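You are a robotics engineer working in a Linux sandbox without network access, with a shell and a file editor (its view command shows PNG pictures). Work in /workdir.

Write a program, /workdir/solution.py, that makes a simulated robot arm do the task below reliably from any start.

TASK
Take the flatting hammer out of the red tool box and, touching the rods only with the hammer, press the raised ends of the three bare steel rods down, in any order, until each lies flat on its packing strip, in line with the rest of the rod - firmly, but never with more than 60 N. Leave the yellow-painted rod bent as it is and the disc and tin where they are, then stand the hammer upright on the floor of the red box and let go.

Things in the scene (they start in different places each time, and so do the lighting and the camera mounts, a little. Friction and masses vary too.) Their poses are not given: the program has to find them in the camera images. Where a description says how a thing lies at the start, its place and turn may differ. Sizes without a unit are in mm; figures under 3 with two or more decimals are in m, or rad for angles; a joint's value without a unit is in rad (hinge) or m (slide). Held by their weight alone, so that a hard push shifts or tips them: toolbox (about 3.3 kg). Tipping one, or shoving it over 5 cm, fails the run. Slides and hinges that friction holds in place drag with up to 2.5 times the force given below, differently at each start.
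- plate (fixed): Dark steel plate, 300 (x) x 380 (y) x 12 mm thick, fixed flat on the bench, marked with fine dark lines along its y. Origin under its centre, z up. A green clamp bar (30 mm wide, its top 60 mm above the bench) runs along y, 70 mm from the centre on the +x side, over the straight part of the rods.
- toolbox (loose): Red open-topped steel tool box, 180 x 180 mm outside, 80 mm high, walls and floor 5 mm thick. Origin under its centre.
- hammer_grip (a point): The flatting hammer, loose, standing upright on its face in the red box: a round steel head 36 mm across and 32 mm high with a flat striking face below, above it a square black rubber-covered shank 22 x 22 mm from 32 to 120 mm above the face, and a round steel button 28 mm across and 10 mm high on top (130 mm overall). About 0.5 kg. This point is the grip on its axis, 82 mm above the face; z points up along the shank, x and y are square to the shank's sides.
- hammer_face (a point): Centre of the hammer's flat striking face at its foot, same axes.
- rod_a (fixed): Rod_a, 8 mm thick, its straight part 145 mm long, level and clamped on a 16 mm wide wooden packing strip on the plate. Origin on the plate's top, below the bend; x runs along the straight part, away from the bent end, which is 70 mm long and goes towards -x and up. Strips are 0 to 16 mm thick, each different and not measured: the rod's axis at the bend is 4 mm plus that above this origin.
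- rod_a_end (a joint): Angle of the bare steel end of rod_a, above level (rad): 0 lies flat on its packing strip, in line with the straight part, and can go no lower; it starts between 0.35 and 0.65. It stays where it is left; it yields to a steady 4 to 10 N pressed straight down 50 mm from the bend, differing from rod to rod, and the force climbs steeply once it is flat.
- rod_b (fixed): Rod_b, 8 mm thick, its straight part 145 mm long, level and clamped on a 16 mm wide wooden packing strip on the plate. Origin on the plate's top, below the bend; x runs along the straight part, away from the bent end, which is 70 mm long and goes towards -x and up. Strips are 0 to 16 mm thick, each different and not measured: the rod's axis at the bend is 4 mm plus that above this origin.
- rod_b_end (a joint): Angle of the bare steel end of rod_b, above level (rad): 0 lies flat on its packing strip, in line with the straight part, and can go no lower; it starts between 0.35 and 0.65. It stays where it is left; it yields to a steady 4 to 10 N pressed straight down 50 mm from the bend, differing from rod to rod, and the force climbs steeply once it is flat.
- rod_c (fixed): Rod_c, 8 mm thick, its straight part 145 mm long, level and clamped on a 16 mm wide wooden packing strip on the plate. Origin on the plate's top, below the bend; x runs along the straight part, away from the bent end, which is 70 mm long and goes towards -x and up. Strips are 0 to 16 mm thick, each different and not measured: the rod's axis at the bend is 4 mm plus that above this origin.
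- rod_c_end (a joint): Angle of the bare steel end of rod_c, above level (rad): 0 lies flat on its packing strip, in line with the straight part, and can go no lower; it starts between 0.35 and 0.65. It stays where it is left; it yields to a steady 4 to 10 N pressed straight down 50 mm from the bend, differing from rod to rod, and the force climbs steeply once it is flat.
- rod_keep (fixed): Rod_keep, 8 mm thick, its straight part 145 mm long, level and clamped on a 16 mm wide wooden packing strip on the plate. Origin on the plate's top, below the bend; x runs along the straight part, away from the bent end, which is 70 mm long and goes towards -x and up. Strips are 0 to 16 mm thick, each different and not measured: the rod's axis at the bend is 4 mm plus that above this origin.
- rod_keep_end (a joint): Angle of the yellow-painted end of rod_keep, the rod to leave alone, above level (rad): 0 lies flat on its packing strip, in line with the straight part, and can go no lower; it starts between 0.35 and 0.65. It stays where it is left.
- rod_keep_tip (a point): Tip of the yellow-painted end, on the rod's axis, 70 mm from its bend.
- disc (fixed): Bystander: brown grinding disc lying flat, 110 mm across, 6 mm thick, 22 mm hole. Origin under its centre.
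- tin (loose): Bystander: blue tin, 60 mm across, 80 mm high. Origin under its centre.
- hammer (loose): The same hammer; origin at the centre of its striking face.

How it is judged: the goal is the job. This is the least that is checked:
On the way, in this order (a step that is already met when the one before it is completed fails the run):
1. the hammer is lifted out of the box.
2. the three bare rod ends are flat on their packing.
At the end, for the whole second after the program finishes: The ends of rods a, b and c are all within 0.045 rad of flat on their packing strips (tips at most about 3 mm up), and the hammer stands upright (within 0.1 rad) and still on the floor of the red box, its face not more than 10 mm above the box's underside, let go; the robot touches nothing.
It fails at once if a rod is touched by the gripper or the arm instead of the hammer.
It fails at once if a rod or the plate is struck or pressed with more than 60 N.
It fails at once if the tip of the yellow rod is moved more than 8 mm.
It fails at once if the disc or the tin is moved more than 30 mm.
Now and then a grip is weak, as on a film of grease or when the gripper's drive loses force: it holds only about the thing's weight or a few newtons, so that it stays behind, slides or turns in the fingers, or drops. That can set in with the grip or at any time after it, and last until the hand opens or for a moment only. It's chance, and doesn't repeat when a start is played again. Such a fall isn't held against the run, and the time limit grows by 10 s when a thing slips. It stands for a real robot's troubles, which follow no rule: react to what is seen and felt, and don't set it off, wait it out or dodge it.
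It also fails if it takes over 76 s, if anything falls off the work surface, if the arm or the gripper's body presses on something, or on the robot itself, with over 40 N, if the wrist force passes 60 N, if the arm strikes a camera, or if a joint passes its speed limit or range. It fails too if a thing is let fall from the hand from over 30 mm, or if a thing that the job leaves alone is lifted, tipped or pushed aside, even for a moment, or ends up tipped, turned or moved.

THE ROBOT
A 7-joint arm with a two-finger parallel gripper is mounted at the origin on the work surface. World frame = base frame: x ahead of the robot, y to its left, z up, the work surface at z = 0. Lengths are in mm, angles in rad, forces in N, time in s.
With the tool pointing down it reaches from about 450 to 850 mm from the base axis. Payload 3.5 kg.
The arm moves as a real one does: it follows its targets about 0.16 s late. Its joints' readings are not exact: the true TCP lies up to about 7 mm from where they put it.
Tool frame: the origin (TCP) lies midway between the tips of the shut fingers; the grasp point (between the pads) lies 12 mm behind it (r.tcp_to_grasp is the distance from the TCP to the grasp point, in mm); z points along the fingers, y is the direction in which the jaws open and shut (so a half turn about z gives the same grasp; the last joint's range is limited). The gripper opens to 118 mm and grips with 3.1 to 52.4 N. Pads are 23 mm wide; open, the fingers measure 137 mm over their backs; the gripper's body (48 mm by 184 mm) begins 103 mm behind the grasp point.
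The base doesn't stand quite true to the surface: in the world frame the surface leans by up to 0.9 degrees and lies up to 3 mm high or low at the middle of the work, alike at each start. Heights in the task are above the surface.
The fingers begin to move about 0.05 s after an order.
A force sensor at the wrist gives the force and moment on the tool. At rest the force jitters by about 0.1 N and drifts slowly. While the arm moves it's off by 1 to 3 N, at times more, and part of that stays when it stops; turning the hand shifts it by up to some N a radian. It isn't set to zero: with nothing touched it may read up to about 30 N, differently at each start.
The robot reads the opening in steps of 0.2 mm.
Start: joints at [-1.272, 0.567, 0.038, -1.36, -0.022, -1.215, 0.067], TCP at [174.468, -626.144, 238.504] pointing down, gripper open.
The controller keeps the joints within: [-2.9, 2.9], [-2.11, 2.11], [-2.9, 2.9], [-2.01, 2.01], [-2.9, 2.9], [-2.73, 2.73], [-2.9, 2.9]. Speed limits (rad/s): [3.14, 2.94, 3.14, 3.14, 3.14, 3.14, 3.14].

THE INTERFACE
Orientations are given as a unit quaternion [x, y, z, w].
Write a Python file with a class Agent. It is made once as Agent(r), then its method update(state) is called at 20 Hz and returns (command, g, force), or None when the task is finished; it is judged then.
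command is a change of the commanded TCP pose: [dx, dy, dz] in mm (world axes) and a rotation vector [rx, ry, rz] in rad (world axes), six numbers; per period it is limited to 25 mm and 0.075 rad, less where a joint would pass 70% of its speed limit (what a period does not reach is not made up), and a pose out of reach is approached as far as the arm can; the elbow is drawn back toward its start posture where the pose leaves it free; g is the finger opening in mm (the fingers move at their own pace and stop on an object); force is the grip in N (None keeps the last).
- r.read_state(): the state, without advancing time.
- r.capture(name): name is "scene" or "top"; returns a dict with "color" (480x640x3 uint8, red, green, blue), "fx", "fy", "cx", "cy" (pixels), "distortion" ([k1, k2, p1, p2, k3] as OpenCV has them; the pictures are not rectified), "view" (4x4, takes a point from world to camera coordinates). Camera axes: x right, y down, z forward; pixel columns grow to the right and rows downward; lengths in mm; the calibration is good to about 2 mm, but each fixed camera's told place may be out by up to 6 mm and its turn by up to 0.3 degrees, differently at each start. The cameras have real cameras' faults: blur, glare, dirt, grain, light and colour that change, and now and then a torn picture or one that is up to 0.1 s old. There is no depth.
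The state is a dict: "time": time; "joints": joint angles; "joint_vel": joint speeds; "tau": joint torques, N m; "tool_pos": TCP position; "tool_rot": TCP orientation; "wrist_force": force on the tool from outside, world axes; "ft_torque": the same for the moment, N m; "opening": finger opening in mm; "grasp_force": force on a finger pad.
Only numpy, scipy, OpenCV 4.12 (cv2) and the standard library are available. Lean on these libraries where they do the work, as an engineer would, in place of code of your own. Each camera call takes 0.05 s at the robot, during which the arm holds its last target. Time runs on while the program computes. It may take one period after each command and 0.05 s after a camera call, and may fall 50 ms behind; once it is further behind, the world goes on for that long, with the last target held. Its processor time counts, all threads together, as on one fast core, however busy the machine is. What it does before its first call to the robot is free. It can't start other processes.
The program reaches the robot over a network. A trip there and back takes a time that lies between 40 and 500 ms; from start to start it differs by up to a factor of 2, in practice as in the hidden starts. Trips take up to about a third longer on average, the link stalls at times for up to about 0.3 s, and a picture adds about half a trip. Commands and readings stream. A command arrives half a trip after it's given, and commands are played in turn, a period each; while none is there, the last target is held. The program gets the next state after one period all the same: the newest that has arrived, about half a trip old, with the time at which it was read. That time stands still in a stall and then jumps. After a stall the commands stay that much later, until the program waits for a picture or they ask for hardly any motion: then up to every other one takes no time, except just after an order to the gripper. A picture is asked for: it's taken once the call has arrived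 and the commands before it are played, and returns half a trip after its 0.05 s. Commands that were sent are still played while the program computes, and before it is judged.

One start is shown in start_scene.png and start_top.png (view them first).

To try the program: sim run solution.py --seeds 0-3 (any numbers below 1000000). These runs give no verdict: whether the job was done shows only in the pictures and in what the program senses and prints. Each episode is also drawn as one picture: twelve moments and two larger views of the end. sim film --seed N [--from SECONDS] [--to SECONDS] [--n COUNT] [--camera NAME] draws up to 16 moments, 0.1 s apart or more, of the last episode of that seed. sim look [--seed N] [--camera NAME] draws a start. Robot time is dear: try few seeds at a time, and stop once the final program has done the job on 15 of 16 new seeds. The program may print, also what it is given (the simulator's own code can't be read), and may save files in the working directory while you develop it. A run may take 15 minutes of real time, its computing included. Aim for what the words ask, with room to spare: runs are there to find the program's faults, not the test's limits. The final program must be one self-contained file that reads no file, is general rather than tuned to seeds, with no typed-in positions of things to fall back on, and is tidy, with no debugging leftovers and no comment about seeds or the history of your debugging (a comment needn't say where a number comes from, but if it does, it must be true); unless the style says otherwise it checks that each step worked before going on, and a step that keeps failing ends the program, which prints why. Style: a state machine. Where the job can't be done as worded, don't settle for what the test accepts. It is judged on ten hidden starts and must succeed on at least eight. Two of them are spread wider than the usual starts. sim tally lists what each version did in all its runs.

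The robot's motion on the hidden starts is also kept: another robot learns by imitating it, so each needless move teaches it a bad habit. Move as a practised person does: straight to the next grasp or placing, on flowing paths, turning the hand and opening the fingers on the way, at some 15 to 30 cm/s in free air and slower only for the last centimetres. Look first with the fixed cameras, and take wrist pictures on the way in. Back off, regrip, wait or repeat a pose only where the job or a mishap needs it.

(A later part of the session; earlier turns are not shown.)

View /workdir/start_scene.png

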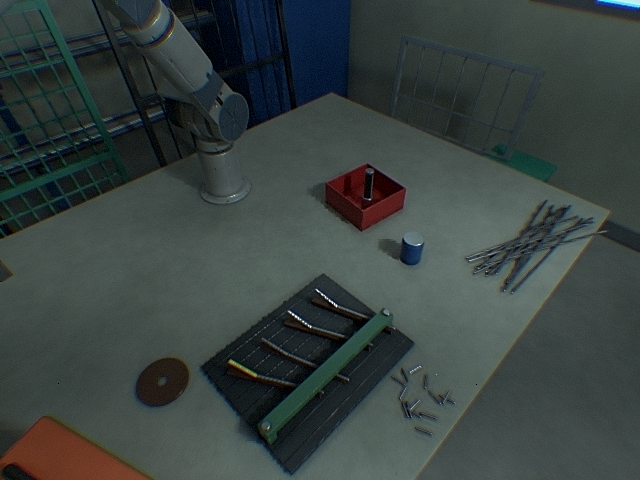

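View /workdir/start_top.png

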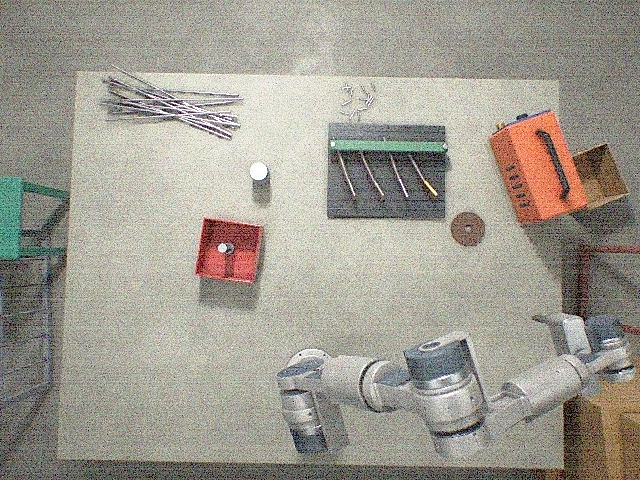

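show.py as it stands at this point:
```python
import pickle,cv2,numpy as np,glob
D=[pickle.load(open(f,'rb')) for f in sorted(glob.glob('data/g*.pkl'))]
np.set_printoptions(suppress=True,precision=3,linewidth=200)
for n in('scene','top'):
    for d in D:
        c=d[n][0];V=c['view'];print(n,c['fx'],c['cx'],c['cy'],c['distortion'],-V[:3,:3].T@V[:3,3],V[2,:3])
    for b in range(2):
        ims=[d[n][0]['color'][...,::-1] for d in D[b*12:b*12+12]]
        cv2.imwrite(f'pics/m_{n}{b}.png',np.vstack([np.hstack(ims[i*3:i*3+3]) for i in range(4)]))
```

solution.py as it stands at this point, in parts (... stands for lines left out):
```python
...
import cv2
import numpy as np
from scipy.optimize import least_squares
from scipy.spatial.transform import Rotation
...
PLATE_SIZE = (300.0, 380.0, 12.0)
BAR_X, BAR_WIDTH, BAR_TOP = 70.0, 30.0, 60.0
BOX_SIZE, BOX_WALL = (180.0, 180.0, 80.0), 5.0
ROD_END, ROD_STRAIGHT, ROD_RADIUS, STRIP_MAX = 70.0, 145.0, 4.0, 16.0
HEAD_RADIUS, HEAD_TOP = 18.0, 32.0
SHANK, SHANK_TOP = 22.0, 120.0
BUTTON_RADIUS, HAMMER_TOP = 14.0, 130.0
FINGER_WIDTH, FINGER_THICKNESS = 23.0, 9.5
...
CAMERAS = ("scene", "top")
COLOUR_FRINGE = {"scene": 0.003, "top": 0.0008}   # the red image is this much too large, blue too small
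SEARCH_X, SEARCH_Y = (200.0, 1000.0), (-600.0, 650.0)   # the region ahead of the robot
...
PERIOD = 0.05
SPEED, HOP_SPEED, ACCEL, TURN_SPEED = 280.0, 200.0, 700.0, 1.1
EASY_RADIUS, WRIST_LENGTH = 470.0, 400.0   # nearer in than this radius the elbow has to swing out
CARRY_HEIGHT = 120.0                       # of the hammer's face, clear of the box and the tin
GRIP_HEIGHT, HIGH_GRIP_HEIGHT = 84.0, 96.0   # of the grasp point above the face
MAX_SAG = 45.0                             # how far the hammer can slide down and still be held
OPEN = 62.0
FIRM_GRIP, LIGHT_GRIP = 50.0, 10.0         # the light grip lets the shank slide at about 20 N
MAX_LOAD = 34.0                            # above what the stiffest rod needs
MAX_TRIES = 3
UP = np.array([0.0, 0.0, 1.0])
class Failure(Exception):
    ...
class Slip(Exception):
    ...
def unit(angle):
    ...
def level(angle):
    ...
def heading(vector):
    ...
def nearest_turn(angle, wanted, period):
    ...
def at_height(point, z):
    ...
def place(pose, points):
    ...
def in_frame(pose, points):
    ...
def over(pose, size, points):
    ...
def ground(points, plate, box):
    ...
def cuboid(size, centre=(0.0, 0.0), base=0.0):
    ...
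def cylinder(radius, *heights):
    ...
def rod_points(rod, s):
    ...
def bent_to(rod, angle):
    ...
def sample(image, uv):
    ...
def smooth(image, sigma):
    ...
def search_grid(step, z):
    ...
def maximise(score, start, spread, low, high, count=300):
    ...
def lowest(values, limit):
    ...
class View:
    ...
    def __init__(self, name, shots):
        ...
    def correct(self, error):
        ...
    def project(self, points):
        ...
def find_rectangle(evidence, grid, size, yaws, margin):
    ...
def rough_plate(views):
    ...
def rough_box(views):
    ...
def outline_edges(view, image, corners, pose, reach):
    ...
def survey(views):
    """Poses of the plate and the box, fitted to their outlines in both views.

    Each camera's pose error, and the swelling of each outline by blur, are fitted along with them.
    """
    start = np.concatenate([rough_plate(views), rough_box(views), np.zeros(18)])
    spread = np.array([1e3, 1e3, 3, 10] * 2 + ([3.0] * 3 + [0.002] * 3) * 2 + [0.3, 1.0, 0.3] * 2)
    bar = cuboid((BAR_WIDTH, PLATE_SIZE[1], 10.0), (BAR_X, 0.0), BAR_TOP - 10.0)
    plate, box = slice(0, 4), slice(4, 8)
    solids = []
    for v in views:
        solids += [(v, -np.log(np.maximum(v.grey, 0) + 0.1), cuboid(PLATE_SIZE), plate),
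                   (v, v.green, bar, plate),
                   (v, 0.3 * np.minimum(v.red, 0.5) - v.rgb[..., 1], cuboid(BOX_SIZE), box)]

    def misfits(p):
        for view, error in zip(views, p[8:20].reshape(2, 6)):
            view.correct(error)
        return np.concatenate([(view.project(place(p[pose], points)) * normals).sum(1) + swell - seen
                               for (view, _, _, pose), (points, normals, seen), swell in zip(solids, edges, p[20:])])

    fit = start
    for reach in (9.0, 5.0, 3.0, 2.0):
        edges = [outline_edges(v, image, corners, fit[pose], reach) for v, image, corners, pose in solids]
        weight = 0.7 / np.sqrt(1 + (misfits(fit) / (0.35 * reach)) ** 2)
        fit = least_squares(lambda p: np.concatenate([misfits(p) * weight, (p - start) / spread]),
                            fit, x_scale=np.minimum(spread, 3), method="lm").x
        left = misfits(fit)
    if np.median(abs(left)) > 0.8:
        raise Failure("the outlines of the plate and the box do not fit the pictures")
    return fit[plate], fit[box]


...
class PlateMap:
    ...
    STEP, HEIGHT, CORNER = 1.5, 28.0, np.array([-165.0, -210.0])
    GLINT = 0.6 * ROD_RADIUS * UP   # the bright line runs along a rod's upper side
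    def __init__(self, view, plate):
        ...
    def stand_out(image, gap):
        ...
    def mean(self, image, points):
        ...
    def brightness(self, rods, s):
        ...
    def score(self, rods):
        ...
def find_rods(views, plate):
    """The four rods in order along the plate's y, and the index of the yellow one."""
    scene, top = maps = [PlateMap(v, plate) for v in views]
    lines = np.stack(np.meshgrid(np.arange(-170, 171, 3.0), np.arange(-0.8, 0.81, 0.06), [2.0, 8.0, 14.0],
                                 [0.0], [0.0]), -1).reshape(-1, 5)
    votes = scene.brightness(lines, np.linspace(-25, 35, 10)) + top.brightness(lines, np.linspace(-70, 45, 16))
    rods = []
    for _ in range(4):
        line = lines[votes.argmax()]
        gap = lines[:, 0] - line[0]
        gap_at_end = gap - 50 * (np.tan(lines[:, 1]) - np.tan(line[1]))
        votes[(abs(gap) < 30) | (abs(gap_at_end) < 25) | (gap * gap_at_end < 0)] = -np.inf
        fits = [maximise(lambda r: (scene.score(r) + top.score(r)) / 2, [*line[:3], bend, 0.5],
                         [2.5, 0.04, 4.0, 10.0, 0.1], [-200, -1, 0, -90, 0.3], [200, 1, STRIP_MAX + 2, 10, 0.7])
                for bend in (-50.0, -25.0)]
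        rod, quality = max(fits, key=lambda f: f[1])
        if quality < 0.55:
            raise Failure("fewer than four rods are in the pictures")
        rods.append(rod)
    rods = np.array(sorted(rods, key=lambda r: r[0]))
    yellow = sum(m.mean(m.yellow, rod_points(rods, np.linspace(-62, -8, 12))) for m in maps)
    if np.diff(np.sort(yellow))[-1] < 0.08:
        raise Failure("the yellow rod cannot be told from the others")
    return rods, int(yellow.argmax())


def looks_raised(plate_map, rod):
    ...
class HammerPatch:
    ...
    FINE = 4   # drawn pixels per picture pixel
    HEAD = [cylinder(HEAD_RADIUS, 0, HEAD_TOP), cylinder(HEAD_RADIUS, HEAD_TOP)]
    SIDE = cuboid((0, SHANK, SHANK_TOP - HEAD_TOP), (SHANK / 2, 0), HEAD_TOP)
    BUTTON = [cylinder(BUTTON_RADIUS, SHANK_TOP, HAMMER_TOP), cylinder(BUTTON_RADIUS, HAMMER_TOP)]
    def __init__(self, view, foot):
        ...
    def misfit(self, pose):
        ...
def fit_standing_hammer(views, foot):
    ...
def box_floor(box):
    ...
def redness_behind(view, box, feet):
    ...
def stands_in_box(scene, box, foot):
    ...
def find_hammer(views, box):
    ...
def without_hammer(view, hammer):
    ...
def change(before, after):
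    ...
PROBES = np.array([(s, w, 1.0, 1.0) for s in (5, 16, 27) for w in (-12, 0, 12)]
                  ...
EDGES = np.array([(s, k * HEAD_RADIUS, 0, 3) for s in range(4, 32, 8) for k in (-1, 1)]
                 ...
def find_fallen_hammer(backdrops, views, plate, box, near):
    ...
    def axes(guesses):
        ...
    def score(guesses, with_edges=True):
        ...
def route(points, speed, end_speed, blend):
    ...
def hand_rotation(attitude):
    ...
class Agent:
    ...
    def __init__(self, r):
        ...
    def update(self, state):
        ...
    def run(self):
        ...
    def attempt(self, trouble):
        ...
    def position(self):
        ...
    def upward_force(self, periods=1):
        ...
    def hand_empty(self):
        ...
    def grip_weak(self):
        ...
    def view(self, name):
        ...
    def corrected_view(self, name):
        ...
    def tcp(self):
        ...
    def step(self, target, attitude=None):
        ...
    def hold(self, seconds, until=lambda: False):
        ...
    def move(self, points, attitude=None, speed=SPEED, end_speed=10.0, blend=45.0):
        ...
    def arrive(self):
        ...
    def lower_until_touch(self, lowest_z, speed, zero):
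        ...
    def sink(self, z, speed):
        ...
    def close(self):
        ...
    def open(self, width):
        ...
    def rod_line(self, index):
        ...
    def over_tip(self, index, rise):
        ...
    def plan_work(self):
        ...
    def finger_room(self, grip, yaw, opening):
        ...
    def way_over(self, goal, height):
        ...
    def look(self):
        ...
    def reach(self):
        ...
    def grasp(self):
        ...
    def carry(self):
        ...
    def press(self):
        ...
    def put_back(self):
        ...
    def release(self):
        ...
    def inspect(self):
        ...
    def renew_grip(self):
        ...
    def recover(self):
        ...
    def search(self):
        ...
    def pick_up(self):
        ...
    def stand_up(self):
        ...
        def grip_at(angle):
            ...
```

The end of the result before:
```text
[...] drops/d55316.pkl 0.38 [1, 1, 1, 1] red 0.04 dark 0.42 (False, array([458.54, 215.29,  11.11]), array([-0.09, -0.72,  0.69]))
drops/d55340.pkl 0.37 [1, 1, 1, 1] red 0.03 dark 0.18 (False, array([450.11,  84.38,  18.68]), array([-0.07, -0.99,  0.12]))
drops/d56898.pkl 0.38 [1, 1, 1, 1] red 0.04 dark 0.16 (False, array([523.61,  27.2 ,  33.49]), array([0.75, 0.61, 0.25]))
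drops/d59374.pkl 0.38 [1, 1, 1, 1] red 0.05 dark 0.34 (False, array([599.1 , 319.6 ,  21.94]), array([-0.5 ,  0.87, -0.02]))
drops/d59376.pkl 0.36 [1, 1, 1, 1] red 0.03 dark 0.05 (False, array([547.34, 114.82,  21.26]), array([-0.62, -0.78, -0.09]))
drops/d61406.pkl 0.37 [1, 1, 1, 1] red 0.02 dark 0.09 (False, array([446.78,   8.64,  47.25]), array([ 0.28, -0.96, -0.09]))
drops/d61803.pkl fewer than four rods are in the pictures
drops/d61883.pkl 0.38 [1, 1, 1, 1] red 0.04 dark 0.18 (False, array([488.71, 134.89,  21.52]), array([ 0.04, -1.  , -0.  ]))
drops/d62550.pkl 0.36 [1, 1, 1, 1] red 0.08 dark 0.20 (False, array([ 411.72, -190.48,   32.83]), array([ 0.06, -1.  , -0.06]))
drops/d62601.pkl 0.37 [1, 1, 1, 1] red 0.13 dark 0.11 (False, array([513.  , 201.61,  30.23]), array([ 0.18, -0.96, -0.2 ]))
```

```bash
cd /workdir; cat > t7.py <<'E'
import pickle,sys,solution
from solution import *
np.set_printoptions(suppress=True,precision=2,linewidth=220)
sh=pickle.load(open(sys.argv[1],'rb'))
if isinstance(sh,tuple): sh=sh[0]
V=[View('scene',sh[:3]),View('top',sh[3:6])];pl,bx=survey(V);print(pl,bx,V[0].error,V[1].error)
mx=solution.maximise
def m2(*a,**k):
    r=mx(*a,**k);print(np.array(a[1]),r);return r
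solution.maximise=m2
try: print(find_rods(V,pl))
except Failure as e: print(e)
o=[]
for v in V:
    m=PlateMap(v,pl);x,y=np.meshgrid(*[np.arange(c,-c,m.STEP) for c in m.CORNER])
    rgb=sample(v.rgb,v.project(place(pl,np.stack([x,y,0*x+28],-1))))
    o+=[np.clip(rgb[...,::-1]*230,0,255),cv2.merge([m.ridge*127+127]*3)]
cv2.imwrite('pics/r.png',cv2.resize(np.hstack(o).astype(np.uint8),None,fx=2,fy=2))
E
python3 t7.py drops/d61803.pkl
```

View /workdir/pics/r.png

```text
[618.04 -47.38   1.74   0.41] [453.   321.47  -1.87   0.22] [-2.37  1.23  0.94 -0.    0.    0.  ] [ 2.37 -1.23 -0.81 -0.   -0.   -0.  ]
[-23.    0.4  14.  -50.    0.5] (array([-21.78,   0.41,  12.49, -41.92,   0.5 ]), np.float64(1.352719476323316))
[-23.    0.4  14.  -25.    0.5] (array([-21.78,   0.41,  12.45, -41.95,   0.5 ]), np.float64(1.3526400595080417))
[133.     0.46   2.   -50.     0.5 ] (array([132.23,   0.46,   5.1 , -35.53,   0.35]), np.float64(0.7551545400740738))
[133.     0.46   2.   -25.     0.5 ] (array([132.21,   0.46,   5.19, -35.56,   0.35]), np.float64(0.7555704280643151))
[ 73.     0.52   8.   -50.     0.5 ] (array([ 72.58,   0.59,   8.14, -31.29,   0.64]), np.float64(0.44627896986454807))
[ 73.     0.52   8.   -25.     0.5 ] (array([ 73.29,   0.6 ,   7.29, -31.26,   0.66]), np.float64(0.4516510052107851))
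fewer than four rods are in the pictures
```

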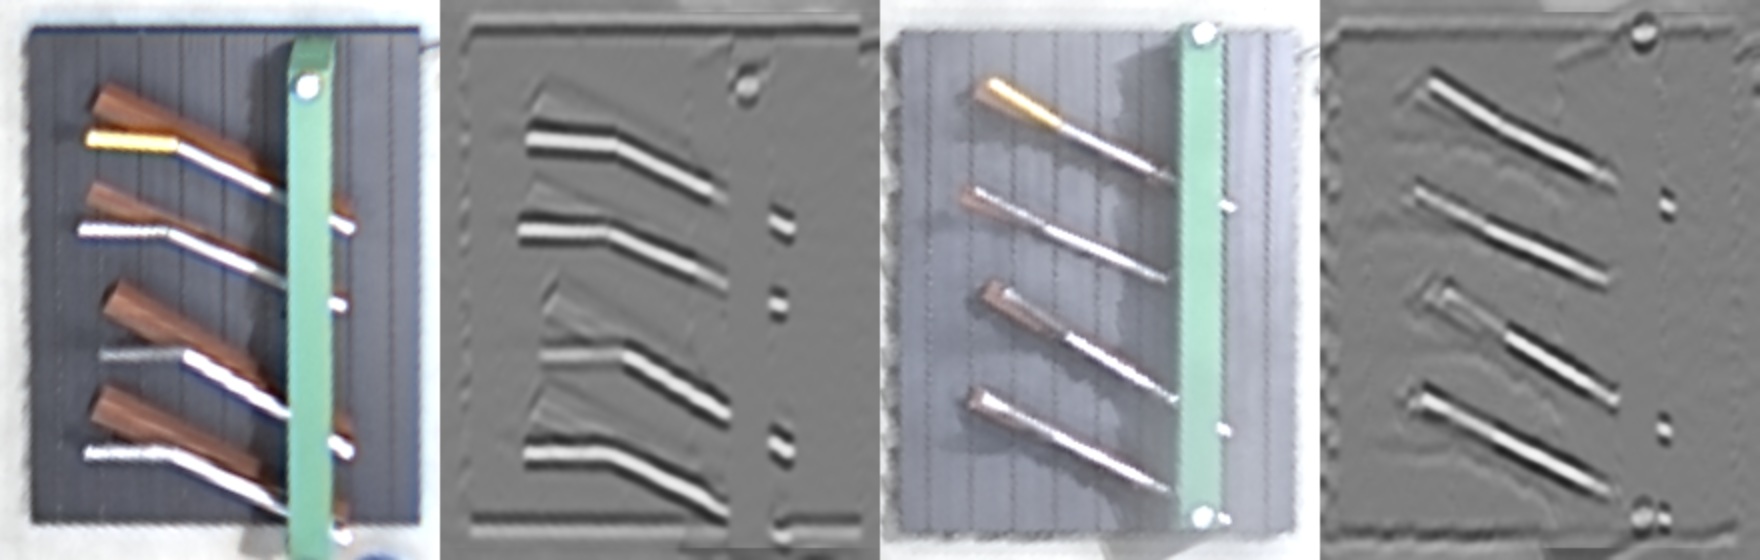

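```bash
cd /workdir; python3 - <<'E'
s=open('solution.py').read()
s=s.replace('''np.arange(-0.8, 0.81, 0.06), [2.0, 8.0, 14.0],
                                 [0.0], [0.0]), -1)''','''np.arange(-0.8, 0.81, 0.06),
                                 np.arange(-2, STRIP_MAX + 9, 3.5), [0.0], [0.0]), -1)''')
s=s.replace("[-200, -1, 0, -90, 0.3], [200, 1, STRIP_MAX + 2, 10, 0.7]","[-200, -1, -6, -90, 0.3], [200, 1, STRIP_MAX + 10, 10, 0.7]")
open('solution.py','w').write(s)
E
python3 t7.py drops/d61803.pkl | tail -14; cat > t8.py <<'E'
import pickle,glob,time,solution
from solution import *
np.set_printoptions(suppress=True,precision=2,linewidth=220)
S=[]
for f in sorted(glob.glob('data/g*.pkl')):
    d=pickle.load(open(f,'rb'));S.append((f,d['scene']+d['top']))
for f in sorted(glob.glob('drops/*')): S.append((f,pickle.load(open(f,'rb'))[0]))
for f in sorted(glob.glob('logs/*.shots')): S.append((f,pickle.load(open(f,'rb'))))
H=[]
for f,sh in S:
    V=[View('scene',sh[:3]),View('top',sh[3:6])]
    pl,bx=survey(V);rods,y=find_rods(V,pl);M=[PlateMap(v,pl) for v in V];H.append(rods[:,2])
    print(f[-12:],pl,rods[:,2],rods[:,4],rods[:,3].round(),M[0].score(rods),M[1].score(rods))
print(np.mean(H,0),np.min(H,0),np.max(H,0))
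E
python3 t8.py
```

```text
[618.04 -47.38   1.74   0.41] [453.   321.47  -1.87   0.22] [-2.37  1.23  0.94 -0.    0.    0.  ] [ 2.37 -1.23 -0.81 -0.   -0.   -0.  ]
[133.     0.46  22.5  -50.     0.5 ] (array([133.67,   0.46,  23.16, -37.27,   0.46]), np.float64(1.4999058356246318))
[133.     0.46  22.5  -25.     0.5 ] (array([133.65,   0.46,  23.19, -37.27,   0.46]), np.float64(1.499847218532076))
[ 58.     0.58  22.5  -50.     0.5 ] (array([ 57.61,   0.55,  24.28, -28.29,   0.6 ]), np.float64(1.0503598269365435))
[ 58.     0.58  22.5  -25.     0.5 ] (array([ 57.57,   0.55,  24.33, -28.38,   0.6 ]), np.float64(1.0504892533565415))
[-23.    0.4  15.5 -50.    0.5] (array([-21.77,   0.41,  12.45, -41.93,   0.5 ]), np.float64(1.3528136578750876))
[-23.    0.4  15.5 -25.    0.5] (array([-21.79,   0.41,  12.44, -41.97,   0.5 ]), np.float64(1.3524385474187435))
[-98.     0.52  22.5  -50.     0.5 ] (array([-97.59,   0.45,  26.  , -35.11,   0.59]), np.float64(1.436516368350643))
[-98.     0.52  22.5  -25.     0.5 ] (array([-97.61,   0.45,  26.  , -35.14,   0.59]), np.float64(1.436647828262175))
(array([[-97.61,   0.45,  26.  , -35.14,   0.59],
       [-21.77,   0.41,  12.45, -41.93,   0.5 ],
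       [ 57.57,   0.55,  24.33, -28.38,   0.6 ],
       [133.67,   0.46,  23.16, -37.27,   0.46]]), 0)
ata/g000.pkl [ 534.88 -182.13    1.27   -0.51] [ 1.25 12.75  6.7   6.67] [0.55 0.62 0.41 0.57] [-34. -36. -52. -38.] [1.21 1.53 1.45 1.53] [1.47 1.48 1.59 1.45]
ata/g001.pkl [ 703.03 -144.03   -1.26   -0.32] [14.08 11.22  3.71 17.03] [0.48 0.6  0.52 0.4 ] [-38. -47. -33. -26.] [1.39 1.49 1.21 1.37] [1.21 1.64 1.06 1.33]
ata/g002.pkl [636.27 -73.22   0.94  -0.07] [ 7.03  8.72 10.22  9.45] [0.65 0.57 0.41 0.61] [-40. -30. -44. -45.] [1.2  1.2  1.33 1.46] [1.5  1.45 1.6  1.58]
ata/g003.pkl [ 646.17 -196.03    1.48    0.26] [14.64 11.93  5.78  3.83] [0.64 0.38 0.56 0.46] [-42. -42. -49. -31.] [1.31 1.34 1.41 1.38] [1.52 1.54 1.58 1.43]
ata/g004.pkl [ 631.36 -154.11    0.41    0.22] [ 9.04 12.6   9.84 16.89] [0.41 0.53 0.65 0.56] [-43. -27. -35. -39.] [1.27 1.2  1.3  1.35] [1.53 1.43 1.4  1.49]
ata/g005.pkl [ 644.84 -155.41   -0.19   -0.04] [ 7.72  6.31 16.68  8.52] [0.48 0.53 0.48 0.35] [-43. -41. -34. -32.] [1.46 1.36 1.33 1.4 ] [1.55 1.14 1.26 1.52]
ata/g006.pkl [ 579.52 -148.34    1.07   -0.13] [ 8.71  5.59  9.12 16.17] [0.55 0.65 0.46 0.49] [-54. -54. -37. -36.] [1.54 1.47 1.49 1.44] [1.62 1.6  1.54 1.49]
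ata/g007.pkl [ 533.62 -108.66    0.84   -0.28] [10.06  3.51  5.7  13.23] [0.34 0.41 0.45 0.52] [-42. -30. -50. -51.] [1.31 1.3  1.45 1.55] [1.53 1.48 1.62 1.6 ]
ata/g008.pkl [ 669.69 -135.13    0.09    0.09] [10.61  8.09 13.26 14.36] [0.39 0.42 0.46 0.4 ] [-48. -45. -29. -51.] [1.49 1.47 1.35 1.55] [1.51 1.5  1.41 1.66]
ata/g009.pkl [592.84 -85.36   0.6   -0.21] [17.53  5.11  3.83  2.8 ] [0.58 0.46 0.47 0.54] [-51. -45. -45. -32.] [1.47 1.41 1.41 1.31] [1.62 1.45 1.53 1.42]
ata/g010.pkl [ 686.74 -161.97    2.11   -0.28] [7.92 8.99 8.61 6.33] [0.43 0.38 0.52 0.63] [-38. -47. -46. -41.] [1.28 1.37 1.5  1.5 ] [1.54 1.6  1.69 1.48]
ata/g011.pkl [482.2  -38.34   0.02   0.08] [ 4.17 11.94  7.26  2.45] [0.64 0.34 0.5  0.48] [-38. -35. -30. -45.] [1.1  1.27 1.34 1.33] [0.85 1.1  1.46 1.84]
ata/g012.pkl [ 596.16 -122.39   -0.35    0.17] [ 5.27  2.76 17.24 12.99] [0.56 0.58 0.38 0.55] [-44. -40. -35. -47.] [1.48 1.27 1.45 1.56] [1.31 1.16 1.52 1.42]
ata/g013.pkl [668.2  -46.11   1.11  -0.27] [ 6.55  1.91 12.21  0.97] [0.52 0.51 0.55 0.51] [-50. -39. -46. -35.] [1.43 1.38 1.55 1.4 ] [1.48 1.46 1.46 1.64]
ata/g014.pkl [ 590.35 -231.29    0.51    0.14] [16.37 12.76  5.99  2.84] [0.63 0.64 0.57 0.58] [-35. -44. -39. -38.] [1.4  1.44 1.42 1.48] [1.28 1.34 1.38 1.63]
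ata/g015.pkl [606.04  -0.41  -0.9   -0.05] [5.3  5.   5.73 6.95] [0.53 0.42 0.37 0.43] [-38. -41. -45. -33.] [1.36 1.42 1.65 1.5 ] [1.25 1.61 1.49 1.29]
ata/g016.pkl [708.55 -86.63  -0.51  -0.08] [18.19 15.99  3.74 13.9 ] [0.56 0.63 0.37 0.56] [-44. -36. -29. -46.] [1.27 1.36 1.46 1.59] [1.08 1.54 1.17 1.12]
ata/g017.pkl [ 657.26 -266.55   -0.33   -0.41] [ 7.22 10.87 13.49 13.63] [0.47 0.56 0.44 0.69] [-50. -38. -45. -29.] [1.41 1.45 1.55 1.39] [1.71 1.52 1.61 1.15]
ata/g018.pkl [ 588.43 -132.14   -1.13   -0.38] [13.06  8.35  5.41 17.37] [0.65 0.51 0.65 0.47] [-30. -31. -48. -29.] [1.3  1.13 1.32 1.29] [1.44 1.45 1.57 1.49]
ata/g019.pkl [608.91 -72.6    0.66  -0.1 ] [ 9.55  8.17 11.88 14.16] [0.51 0.39 0.37 0.61] [-43. -41. -53. -37.] [1.35 1.4  1.57 1.49] [1.47 1.53 1.65 1.59]
ata/g020.pkl [ 502.57 -192.62    1.49   -0.29] [18.65 15.52 14.18  6.02] [0.43 0.39 0.49 0.54] [-41. -31. -36. -34.] [1.35 1.38 1.36 1.43] [1.48 1.44 1.49 1.43]
ata/g021.pkl [610.44  -5.5    1.78  -0.33] [10.66  4.49  8.23  5.46] [0.59 0.6  0.39 0.52] [-28. -44. -39. -47.] [1.27 1.22 1.09 1.17] [1.49 1.43 1.57 1.69]
ata/g022.pkl [ 638.92 -155.36    2.41    0.01] [15.99  6.98  1.95 11.88] [0.54 0.42 0.59 0.51] [-41. -41. -43. -39.] [1.51 1.5  1.45 1.45] [1.55 1.56 1.58 1.57]
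ata/g023.pkl [562.79 -84.96   0.44  -0.2 ] [ 6.69 10.61 10.86  4.79] [0.66 0.66 0.6  0.56] [-49. -38. -48. -30.] [1.29 1.19 1.4  1.37] [1.56 1.63 1.57 1.46]
s/d54664.pkl [ 546.65 -196.36    2.78   -0.28] [18.25 12.07 10.49  8.08] [0.4  0.53 0.58 0.64] [-38. -44. -37. -31.] [1.39 1.45 1.41 1.44] [1.57 1.57 1.52 1.46]
s/d55316.pkl [ 553.17 -212.24    1.01    0.12] [ 6.83 19.25 17.13 12.05] [0.6  0.4  0.45 0.45] [-32. -38. -38. -48.] [1.25 1.38 1.44 1.59] [1.28 1.53 1.57 1.56]
s/d55340.pkl [ 553.41 -180.77    2.11    0.12] [ 8.72 13.41 12.09 11.13] [0.62 0.43 0.34 0.55] [-33. -44. -30. -37.] [1.33 1.36 1.3  1.43] [1.32 1.56 1.42 1.51]
s/d56898.pkl [568.99 -58.57   0.34   0.04] [ 8.54  1.28  9.16 15.19] [0.61 0.54 0.47 0.43] [-46. -37. -30. -33.] [1.14 1.23 1.3  1.43] [1.69 1.57 1.4  1.14]
s/d59374.pkl [ 593.74 -204.17   -0.63   -0.16] [8.56 9.09 5.49 4.39] [0.51 0.43 0.44 0.5 ] [-31. -37. -48. -42.] [1.24 1.35 1.51 1.47] [1.37 1.52 1.65 1.4 ]
s/d59376.pkl [ 593.77 -197.08    1.43    0.06] [12.39 18.59 13.43  9.09] [0.47 0.35 0.46 0.6 ] [-41. -40. -39. -32.] [1.3  1.51 1.46 1.48] [1.54 1.43 1.56 1.41]
s/d61406.pkl [ 614.07 -113.75    1.08    0.29] [10.98  1.01  9.03  5.73] [0.68 0.62 0.4  0.58] [-48. -32. -43. -28.] [1.51 1.23 1.59 1.43] [1.7  1.14 1.64 1.07]
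s/d61803.pkl [618.04 -47.38   1.74   0.41] [26.   12.45 24.33 23.16] [0.59 0.5  0.6  0.46] [-35. -42. -28. -37.] [1.37 1.41 1.05 1.46] [1.5  1.29 1.05 1.54]
s/d61883.pkl [ 618.84 -187.38   -0.71   -0.56] [1.69 3.47 5.57 5.51] [0.57 0.48 0.47 0.52] [-38. -47. -47. -42.] [1.19 1.5  1.67 1.64] [1.32 1.57 1.72 1.47]
s/d62550.pkl [ 625.51 -209.75    1.55    0.23] [14.08  4.32 14.68  7.72] [0.4  0.56 0.6  0.46] [-27. -46. -34. -33.] [1.31 1.37 1.41 1.36] [1.44 1.49 1.42 1.57]
s/d62601.pkl [ 626.02 -165.34    1.56   -0.04] [ 6.62  8.98 10.75  6.81] [0.47 0.49 0.55 0.57] [-34. -32. -49. -49.] [1.21 1.27 1.42 1.47] [1.54 1.5  1.6  1.62]
[10.54  8.97  9.82  9.64] [1.25 1.01 1.95 0.97] [26.   19.25 24.33 23.16]
```

```bash
cd /workdir; cat > t9.py <<'E'
import pickle,sys,solution
from solution import *
np.set_printoptions(suppress=True,precision=2,linewidth=220)
sh=pickle.load(open(sys.argv[1],'rb'))
if isinstance(sh,tuple): sh=sh[0]
V=[View('scene',sh[:3]),View('top',sh[3:6])]
oe=solution.outline_edges;O=[]
def o2(v,im,co,pose,reach):
    r=oe(v,im,co,pose,reach)
    if co[:,2].max()==12:
        c=v.project(pose[:3]).astype(int)-125;c=np.maximum(c,0);pts,nr,seen=r;at=v.project(place(pose,pts));me=at+nr*(seen-(at*nr).sum(1))[:,None]
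        big=np.pad(v.rgb,((0,100),(0,0),(0,0)))
        I=cv2.resize(np.clip(big[c[1]:c[1]+250,c[0]:c[0]+250,::-1]*200,0,255).astype(np.uint8),None,fx=2,fy=2)
        for P,col in((at,(0,255,0)),(me,(0,0,255))):
            for q in P: cv2.circle(I,tuple(((q-c)*2+1).astype(int)),1,col,-1)
        O.append(I)
    return r
solution.outline_edges=o2
print(rough_plate(V),survey(V))
cv2.imwrite('pics/r.png',np.vstack([np.hstack(O[0::2][:4]),np.hstack(O[1::2][:4])]))
E
python3 t9.py drops/d61803.pkl
```

View /workdir/pics/r.png

```text
[624.56 -61.58   0.     0.44] (array([618.04, -47.38,   1.74,   0.41]), array([453.  , 321.47,  -1.87,   0.22]))
```

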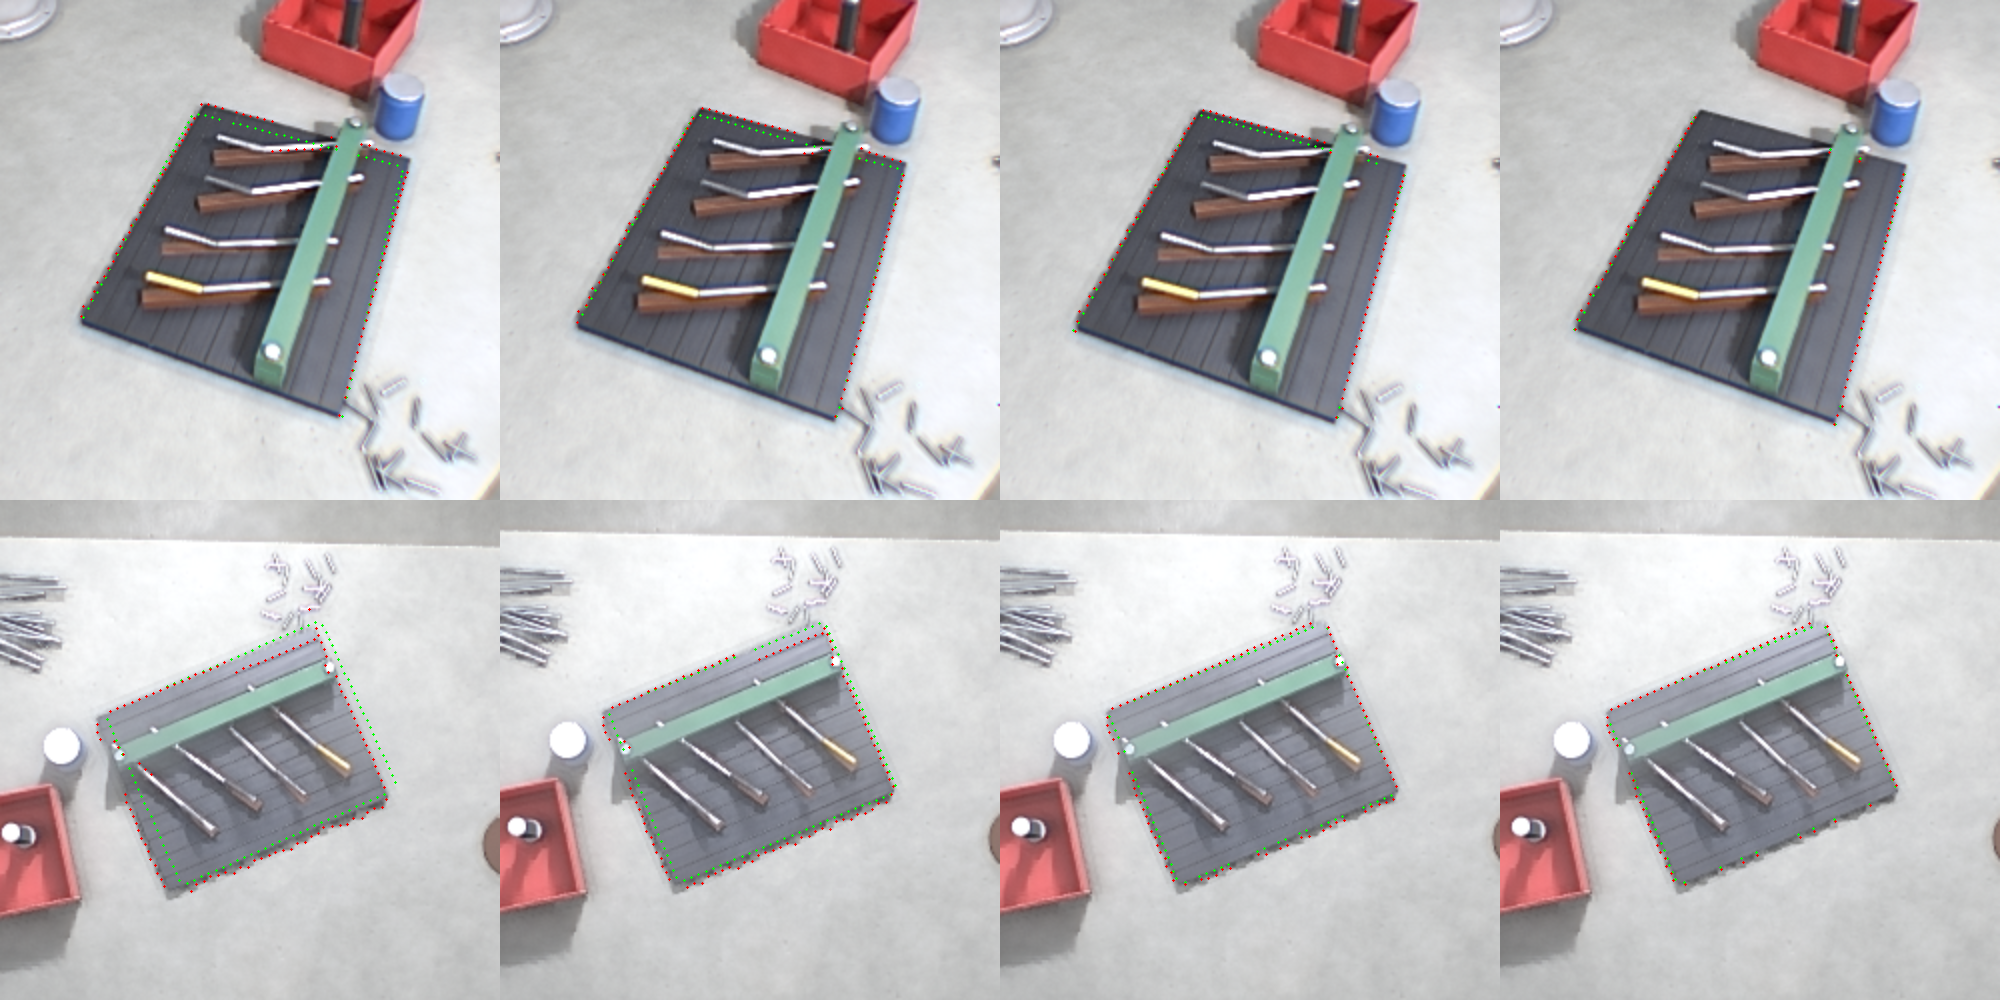

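```bash
cd /workdir; python3 - <<'E'
s=open('solution.py').read()
s=s.replace('''    for reach in (9.0, 5.0, 3.0, 2.0):
        edges = [outline_edges(v, image, corners, fit[pose], reach) for v, image, corners, pose in solids]
''','''    for reach in (20.0, 12.0, 8.0, 6.0, 4.0, 3.0, 2.0):
        edges = [outline_edges(v, image, corners, fit[pose], reach if pose is plate else min(reach, 8.0))
                 for v, image, corners, pose in solids]
''').replace('method="lm").x','method="lm", ftol=1e-3).x')
open('solution.py','w').write(s)
E
cat > t10.py <<'E'
import pickle,glob,time,solution
from solution import *
np.set_printoptions(suppress=True,precision=1,linewidth=220)
S=[]
for f in sorted(glob.glob('data/g*.pkl')):
    d=pickle.load(open(f,'rb'));S.append((f,d['scene']+d['top']))
for f in sorted(glob.glob('drops/*')): S.append((f,pickle.load(open(f,'rb'))[0]))
rp,rb=rough_plate,rough_box;rng=np.random.default_rng(0)
for f,sh in S:
    V=[View('scene',sh[:3]),View('top',sh[3:6])];p0,b0=rp(V),rb(V);R=[]
    for k in range(4):
        solution.rough_plate=lambda v:p0+(k>0)*rng.uniform(-1,1,4)*[10,12,0,.04]
        solution.rough_box=lambda v:b0+(k>0)*rng.uniform(-1,1,4)*[6,6,0,.05]
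        t=time.process_time();pl,bx=survey(V);t=time.process_time()-t;R.append(np.r_[pl[:3],bx[:3],V[0].error[:2]])
        if k==0: h=find_rods(V,pl)[0][:,2]
    print(f[-10:],(R[0][:2]-p0[:2]),R[0][3:5]-b0[:2],np.ptp(R,axis=0),h,'%.2f'%t)
E
OMP_NUM_THREADS=1 python3 t10.py
```

```text
a/g000.pkl [-4.4 -1.7] [-6.9 -2.3] [0.1 0.2 0.1 0.1 0.2 0.  0.1 0.1] [ 2.  13.2  7.1  6.8] 0.12
a/g001.pkl [0.9 0.1] [  4.1 -12.2] [0.  0.  0.  0.1 0.1 0.  0.  0. ] [14.5 11.7  4.1 17.4] 0.14
a/g002.pkl [-7.1 -7.2] [-8.6  2. ] [0.  0.  0.  0.1 0.  0.1 0.  0. ] [6.3 8.  9.5 8.8] 0.12
a/g003.pkl [-6.2 14.1] [-2.6  2.5] [0.  0.  0.  0.1 0.1 0.  0.  0. ] [14.7 12.   5.8  3.9] 0.13
a/g004.pkl [ 4.2 -5.9] [-7.5 -1.8] [0.  0.  0.1 0.  0.  0.  0.  0. ] [ 9.1 12.7  9.9 16.9] 0.12
a/g005.pkl [2.6 6.5] [-3.7 -9.4] [0.  0.  0.  0.1 0.1 0.  0.  0. ] [ 7.7  6.3 16.7  8.5] 0.12
a/g006.pkl [1.3 5.6] [-1.1 -3.4] [0.  0.  0.  0.1 0.1 0.  0.  0. ] [ 8.6  5.6  9.1 16.2] 0.12
a/g007.pkl [1.2 9.9] [-1.8 -0.7] [0.1 0.  0.  0.1 0.1 0.  0.  0. ] [ 8.9  2.4  4.8 12.5] 0.12
a/g008.pkl [-4.9 15.2] [ 0.  -2.3] [0.1 0.1 0.1 0.2 0.1 0.  0.1 0. ] [10.5  8.1 13.3 14.5] 0.13
a/g009.pkl [-2.2  6.5] [-3.2 -4.1] [0.  0.  0.1 0.1 0.1 0.  0.  0. ] [17.4  4.9  3.7  2.7] 0.12
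a/g010.pkl [2.4 4. ] [ 7.  -3.1] [0.  0.  0.  0.1 0.  0.  0.  0. ] [7.6 8.8 8.3 6.2] 0.13
a/g011.pkl [-8.5  7.7] [ 2.8 -7.6] [0.  0.  0.  0.1 0.1 0.1 0.  0. ] [ 3.9 11.7  7.   2.3] 0.12
a/g012.pkl [  1.1 -14.3] [-2.7  0.7] [0.  0.  0.  0.1 0.1 0.  0.  0. ] [ 5.2  2.7 17.2 12.9] 0.12
a/g013.pkl [-0.2  7.8] [-4.5 -7.7] [0. 0. 0. 0. 0. 0. 0. 0.] [ 6.5  2.  12.2  0.9] 0.12
a/g014.pkl [-4.8 21. ] [-1.1 -6.8] [0.  0.  0.  0.  0.1 0.1 0.  0. ] [16.4 12.8  6.1  3. ] 0.12
a/g015.pkl [-4.3  1.5] [ 3.7 -0.6] [0.  0.  0.  0.  0.1 0.  0.  0. ] [5.3 5.  5.7 6.9] 0.12
a/g016.pkl [2.2 3.2] [-0.1  1.4] [0.  0.  0.1 0.1 0.1 0.1 0.  0. ] [18.2 15.9  3.7 13.9] 0.12
a/g017.pkl [ 0.3 -1.1] [ 5.  -6.6] [0.9 2.9 0.4 1.1 1.9 0.6 0.4 1. ] [10.1 13.4 16.4 16. ] 0.13
a/g018.pkl [-1.8  4. ] [ 4.6 -3.3] [0. 0. 0. 0. 0. 0. 0. 0.] [13.   8.4  5.5 17.4] 0.13
a/g019.pkl [-1.3  9.3] [-3.1 -2.2] [0. 0. 0. 0. 0. 0. 0. 0.] [ 9.6  8.1 11.8 14.1] 0.12
a/g020.pkl [2.3 5.4] [ 7.4 -0.8] [0.1 0.1 0.1 0.2 0.1 0.  0.1 0. ] [18.6 15.5 14.2  6. ] 0.12
a/g021.pkl [-3.8 -5.5] [-5.9 -0.8] [0.  0.  0.  0.  0.1 0.  0.  0. ] [10.6  4.5  8.2  5.4] 0.12
a/g022.pkl [-3.1 -3.8] [-3.7  0.1] [0.  0.1 0.1 0.  0.2 0.  0.  0. ] [15.6  6.8  1.6 11.6] 0.12
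a/g023.pkl [-0.3 15. ] [-3.  -1.1] [0. 0. 0. 0. 0. 0. 0. 0.] [ 6.3 10.2 10.2  4.4] 0.12
d54664.pkl [-1.8  1.3] [  3.  -16.6] [0.  0.1 0.  0.  0.1 0.  0.  0. ] [18.7 12.4 10.8  8.4] 0.12
d55316.pkl [-1.2 -6.1] [-7.6 -3.8] [0.  0.  0.  0.  0.1 0.  0.  0. ] [ 6.8 19.3 17.1 12.1] 0.12
d55340.pkl [-0.8 -6.7] [-5.8 -5.2] [0. 0. 0. 0. 0. 0. 0. 0.] [ 8.7 13.3 12.  11. ] 0.12
d56898.pkl [-1.3 11.5] [3.6 5.6] [0.  0.  0.  0.1 0.  0.  0.  0. ] [ 8.5  1.2  9.1 15.2] 0.12
d59374.pkl [-1.3 -0.3] [ 8.4 -3.9] [0. 0. 0. 0. 0. 0. 0. 0.] [8.6 9.2 5.5 4.5] 0.13
d59376.pkl [-0.4  0.6] [ 4.4 -5.3] [0.  0.2 0.  0.1 0.2 0.1 0.  0.1] [13.1 19.3 13.9  9.6] 0.12
d61406.pkl [1.7 0.4] [ 5.3 -5.6] [0.  0.1 0.  0.  0.1 0.  0.  0. ] [10.9  0.9  9.   5.7] 0.12
d61803.pkl [-10.1  20.5] [ 6.3 -6. ] [0.  0.  0.1 0.1 0.1 0.1 0.  0. ] [16.2  1.7 14.2 13.6] 0.12
d61883.pkl [ -3.9 -11.8] [7.5 1.3] [0.3 0.6 0.3 0.4 0.1 0.1 0.2 0.2] [2.7 4.1 6.3 6. ] 0.12
d62550.pkl [-2.9  8.4] [  2.5 -10.6] [0. 0. 0. 0. 0. 0. 0. 0.] [14.2  4.3 14.7  7.7] 0.12
d62601.pkl [0.  2.8] [ 2.5 -3.9] [0.  0.  0.  0.1 0.1 0.  0.  0. ] [ 6.5  8.8 10.6  6.7] 0.12
```

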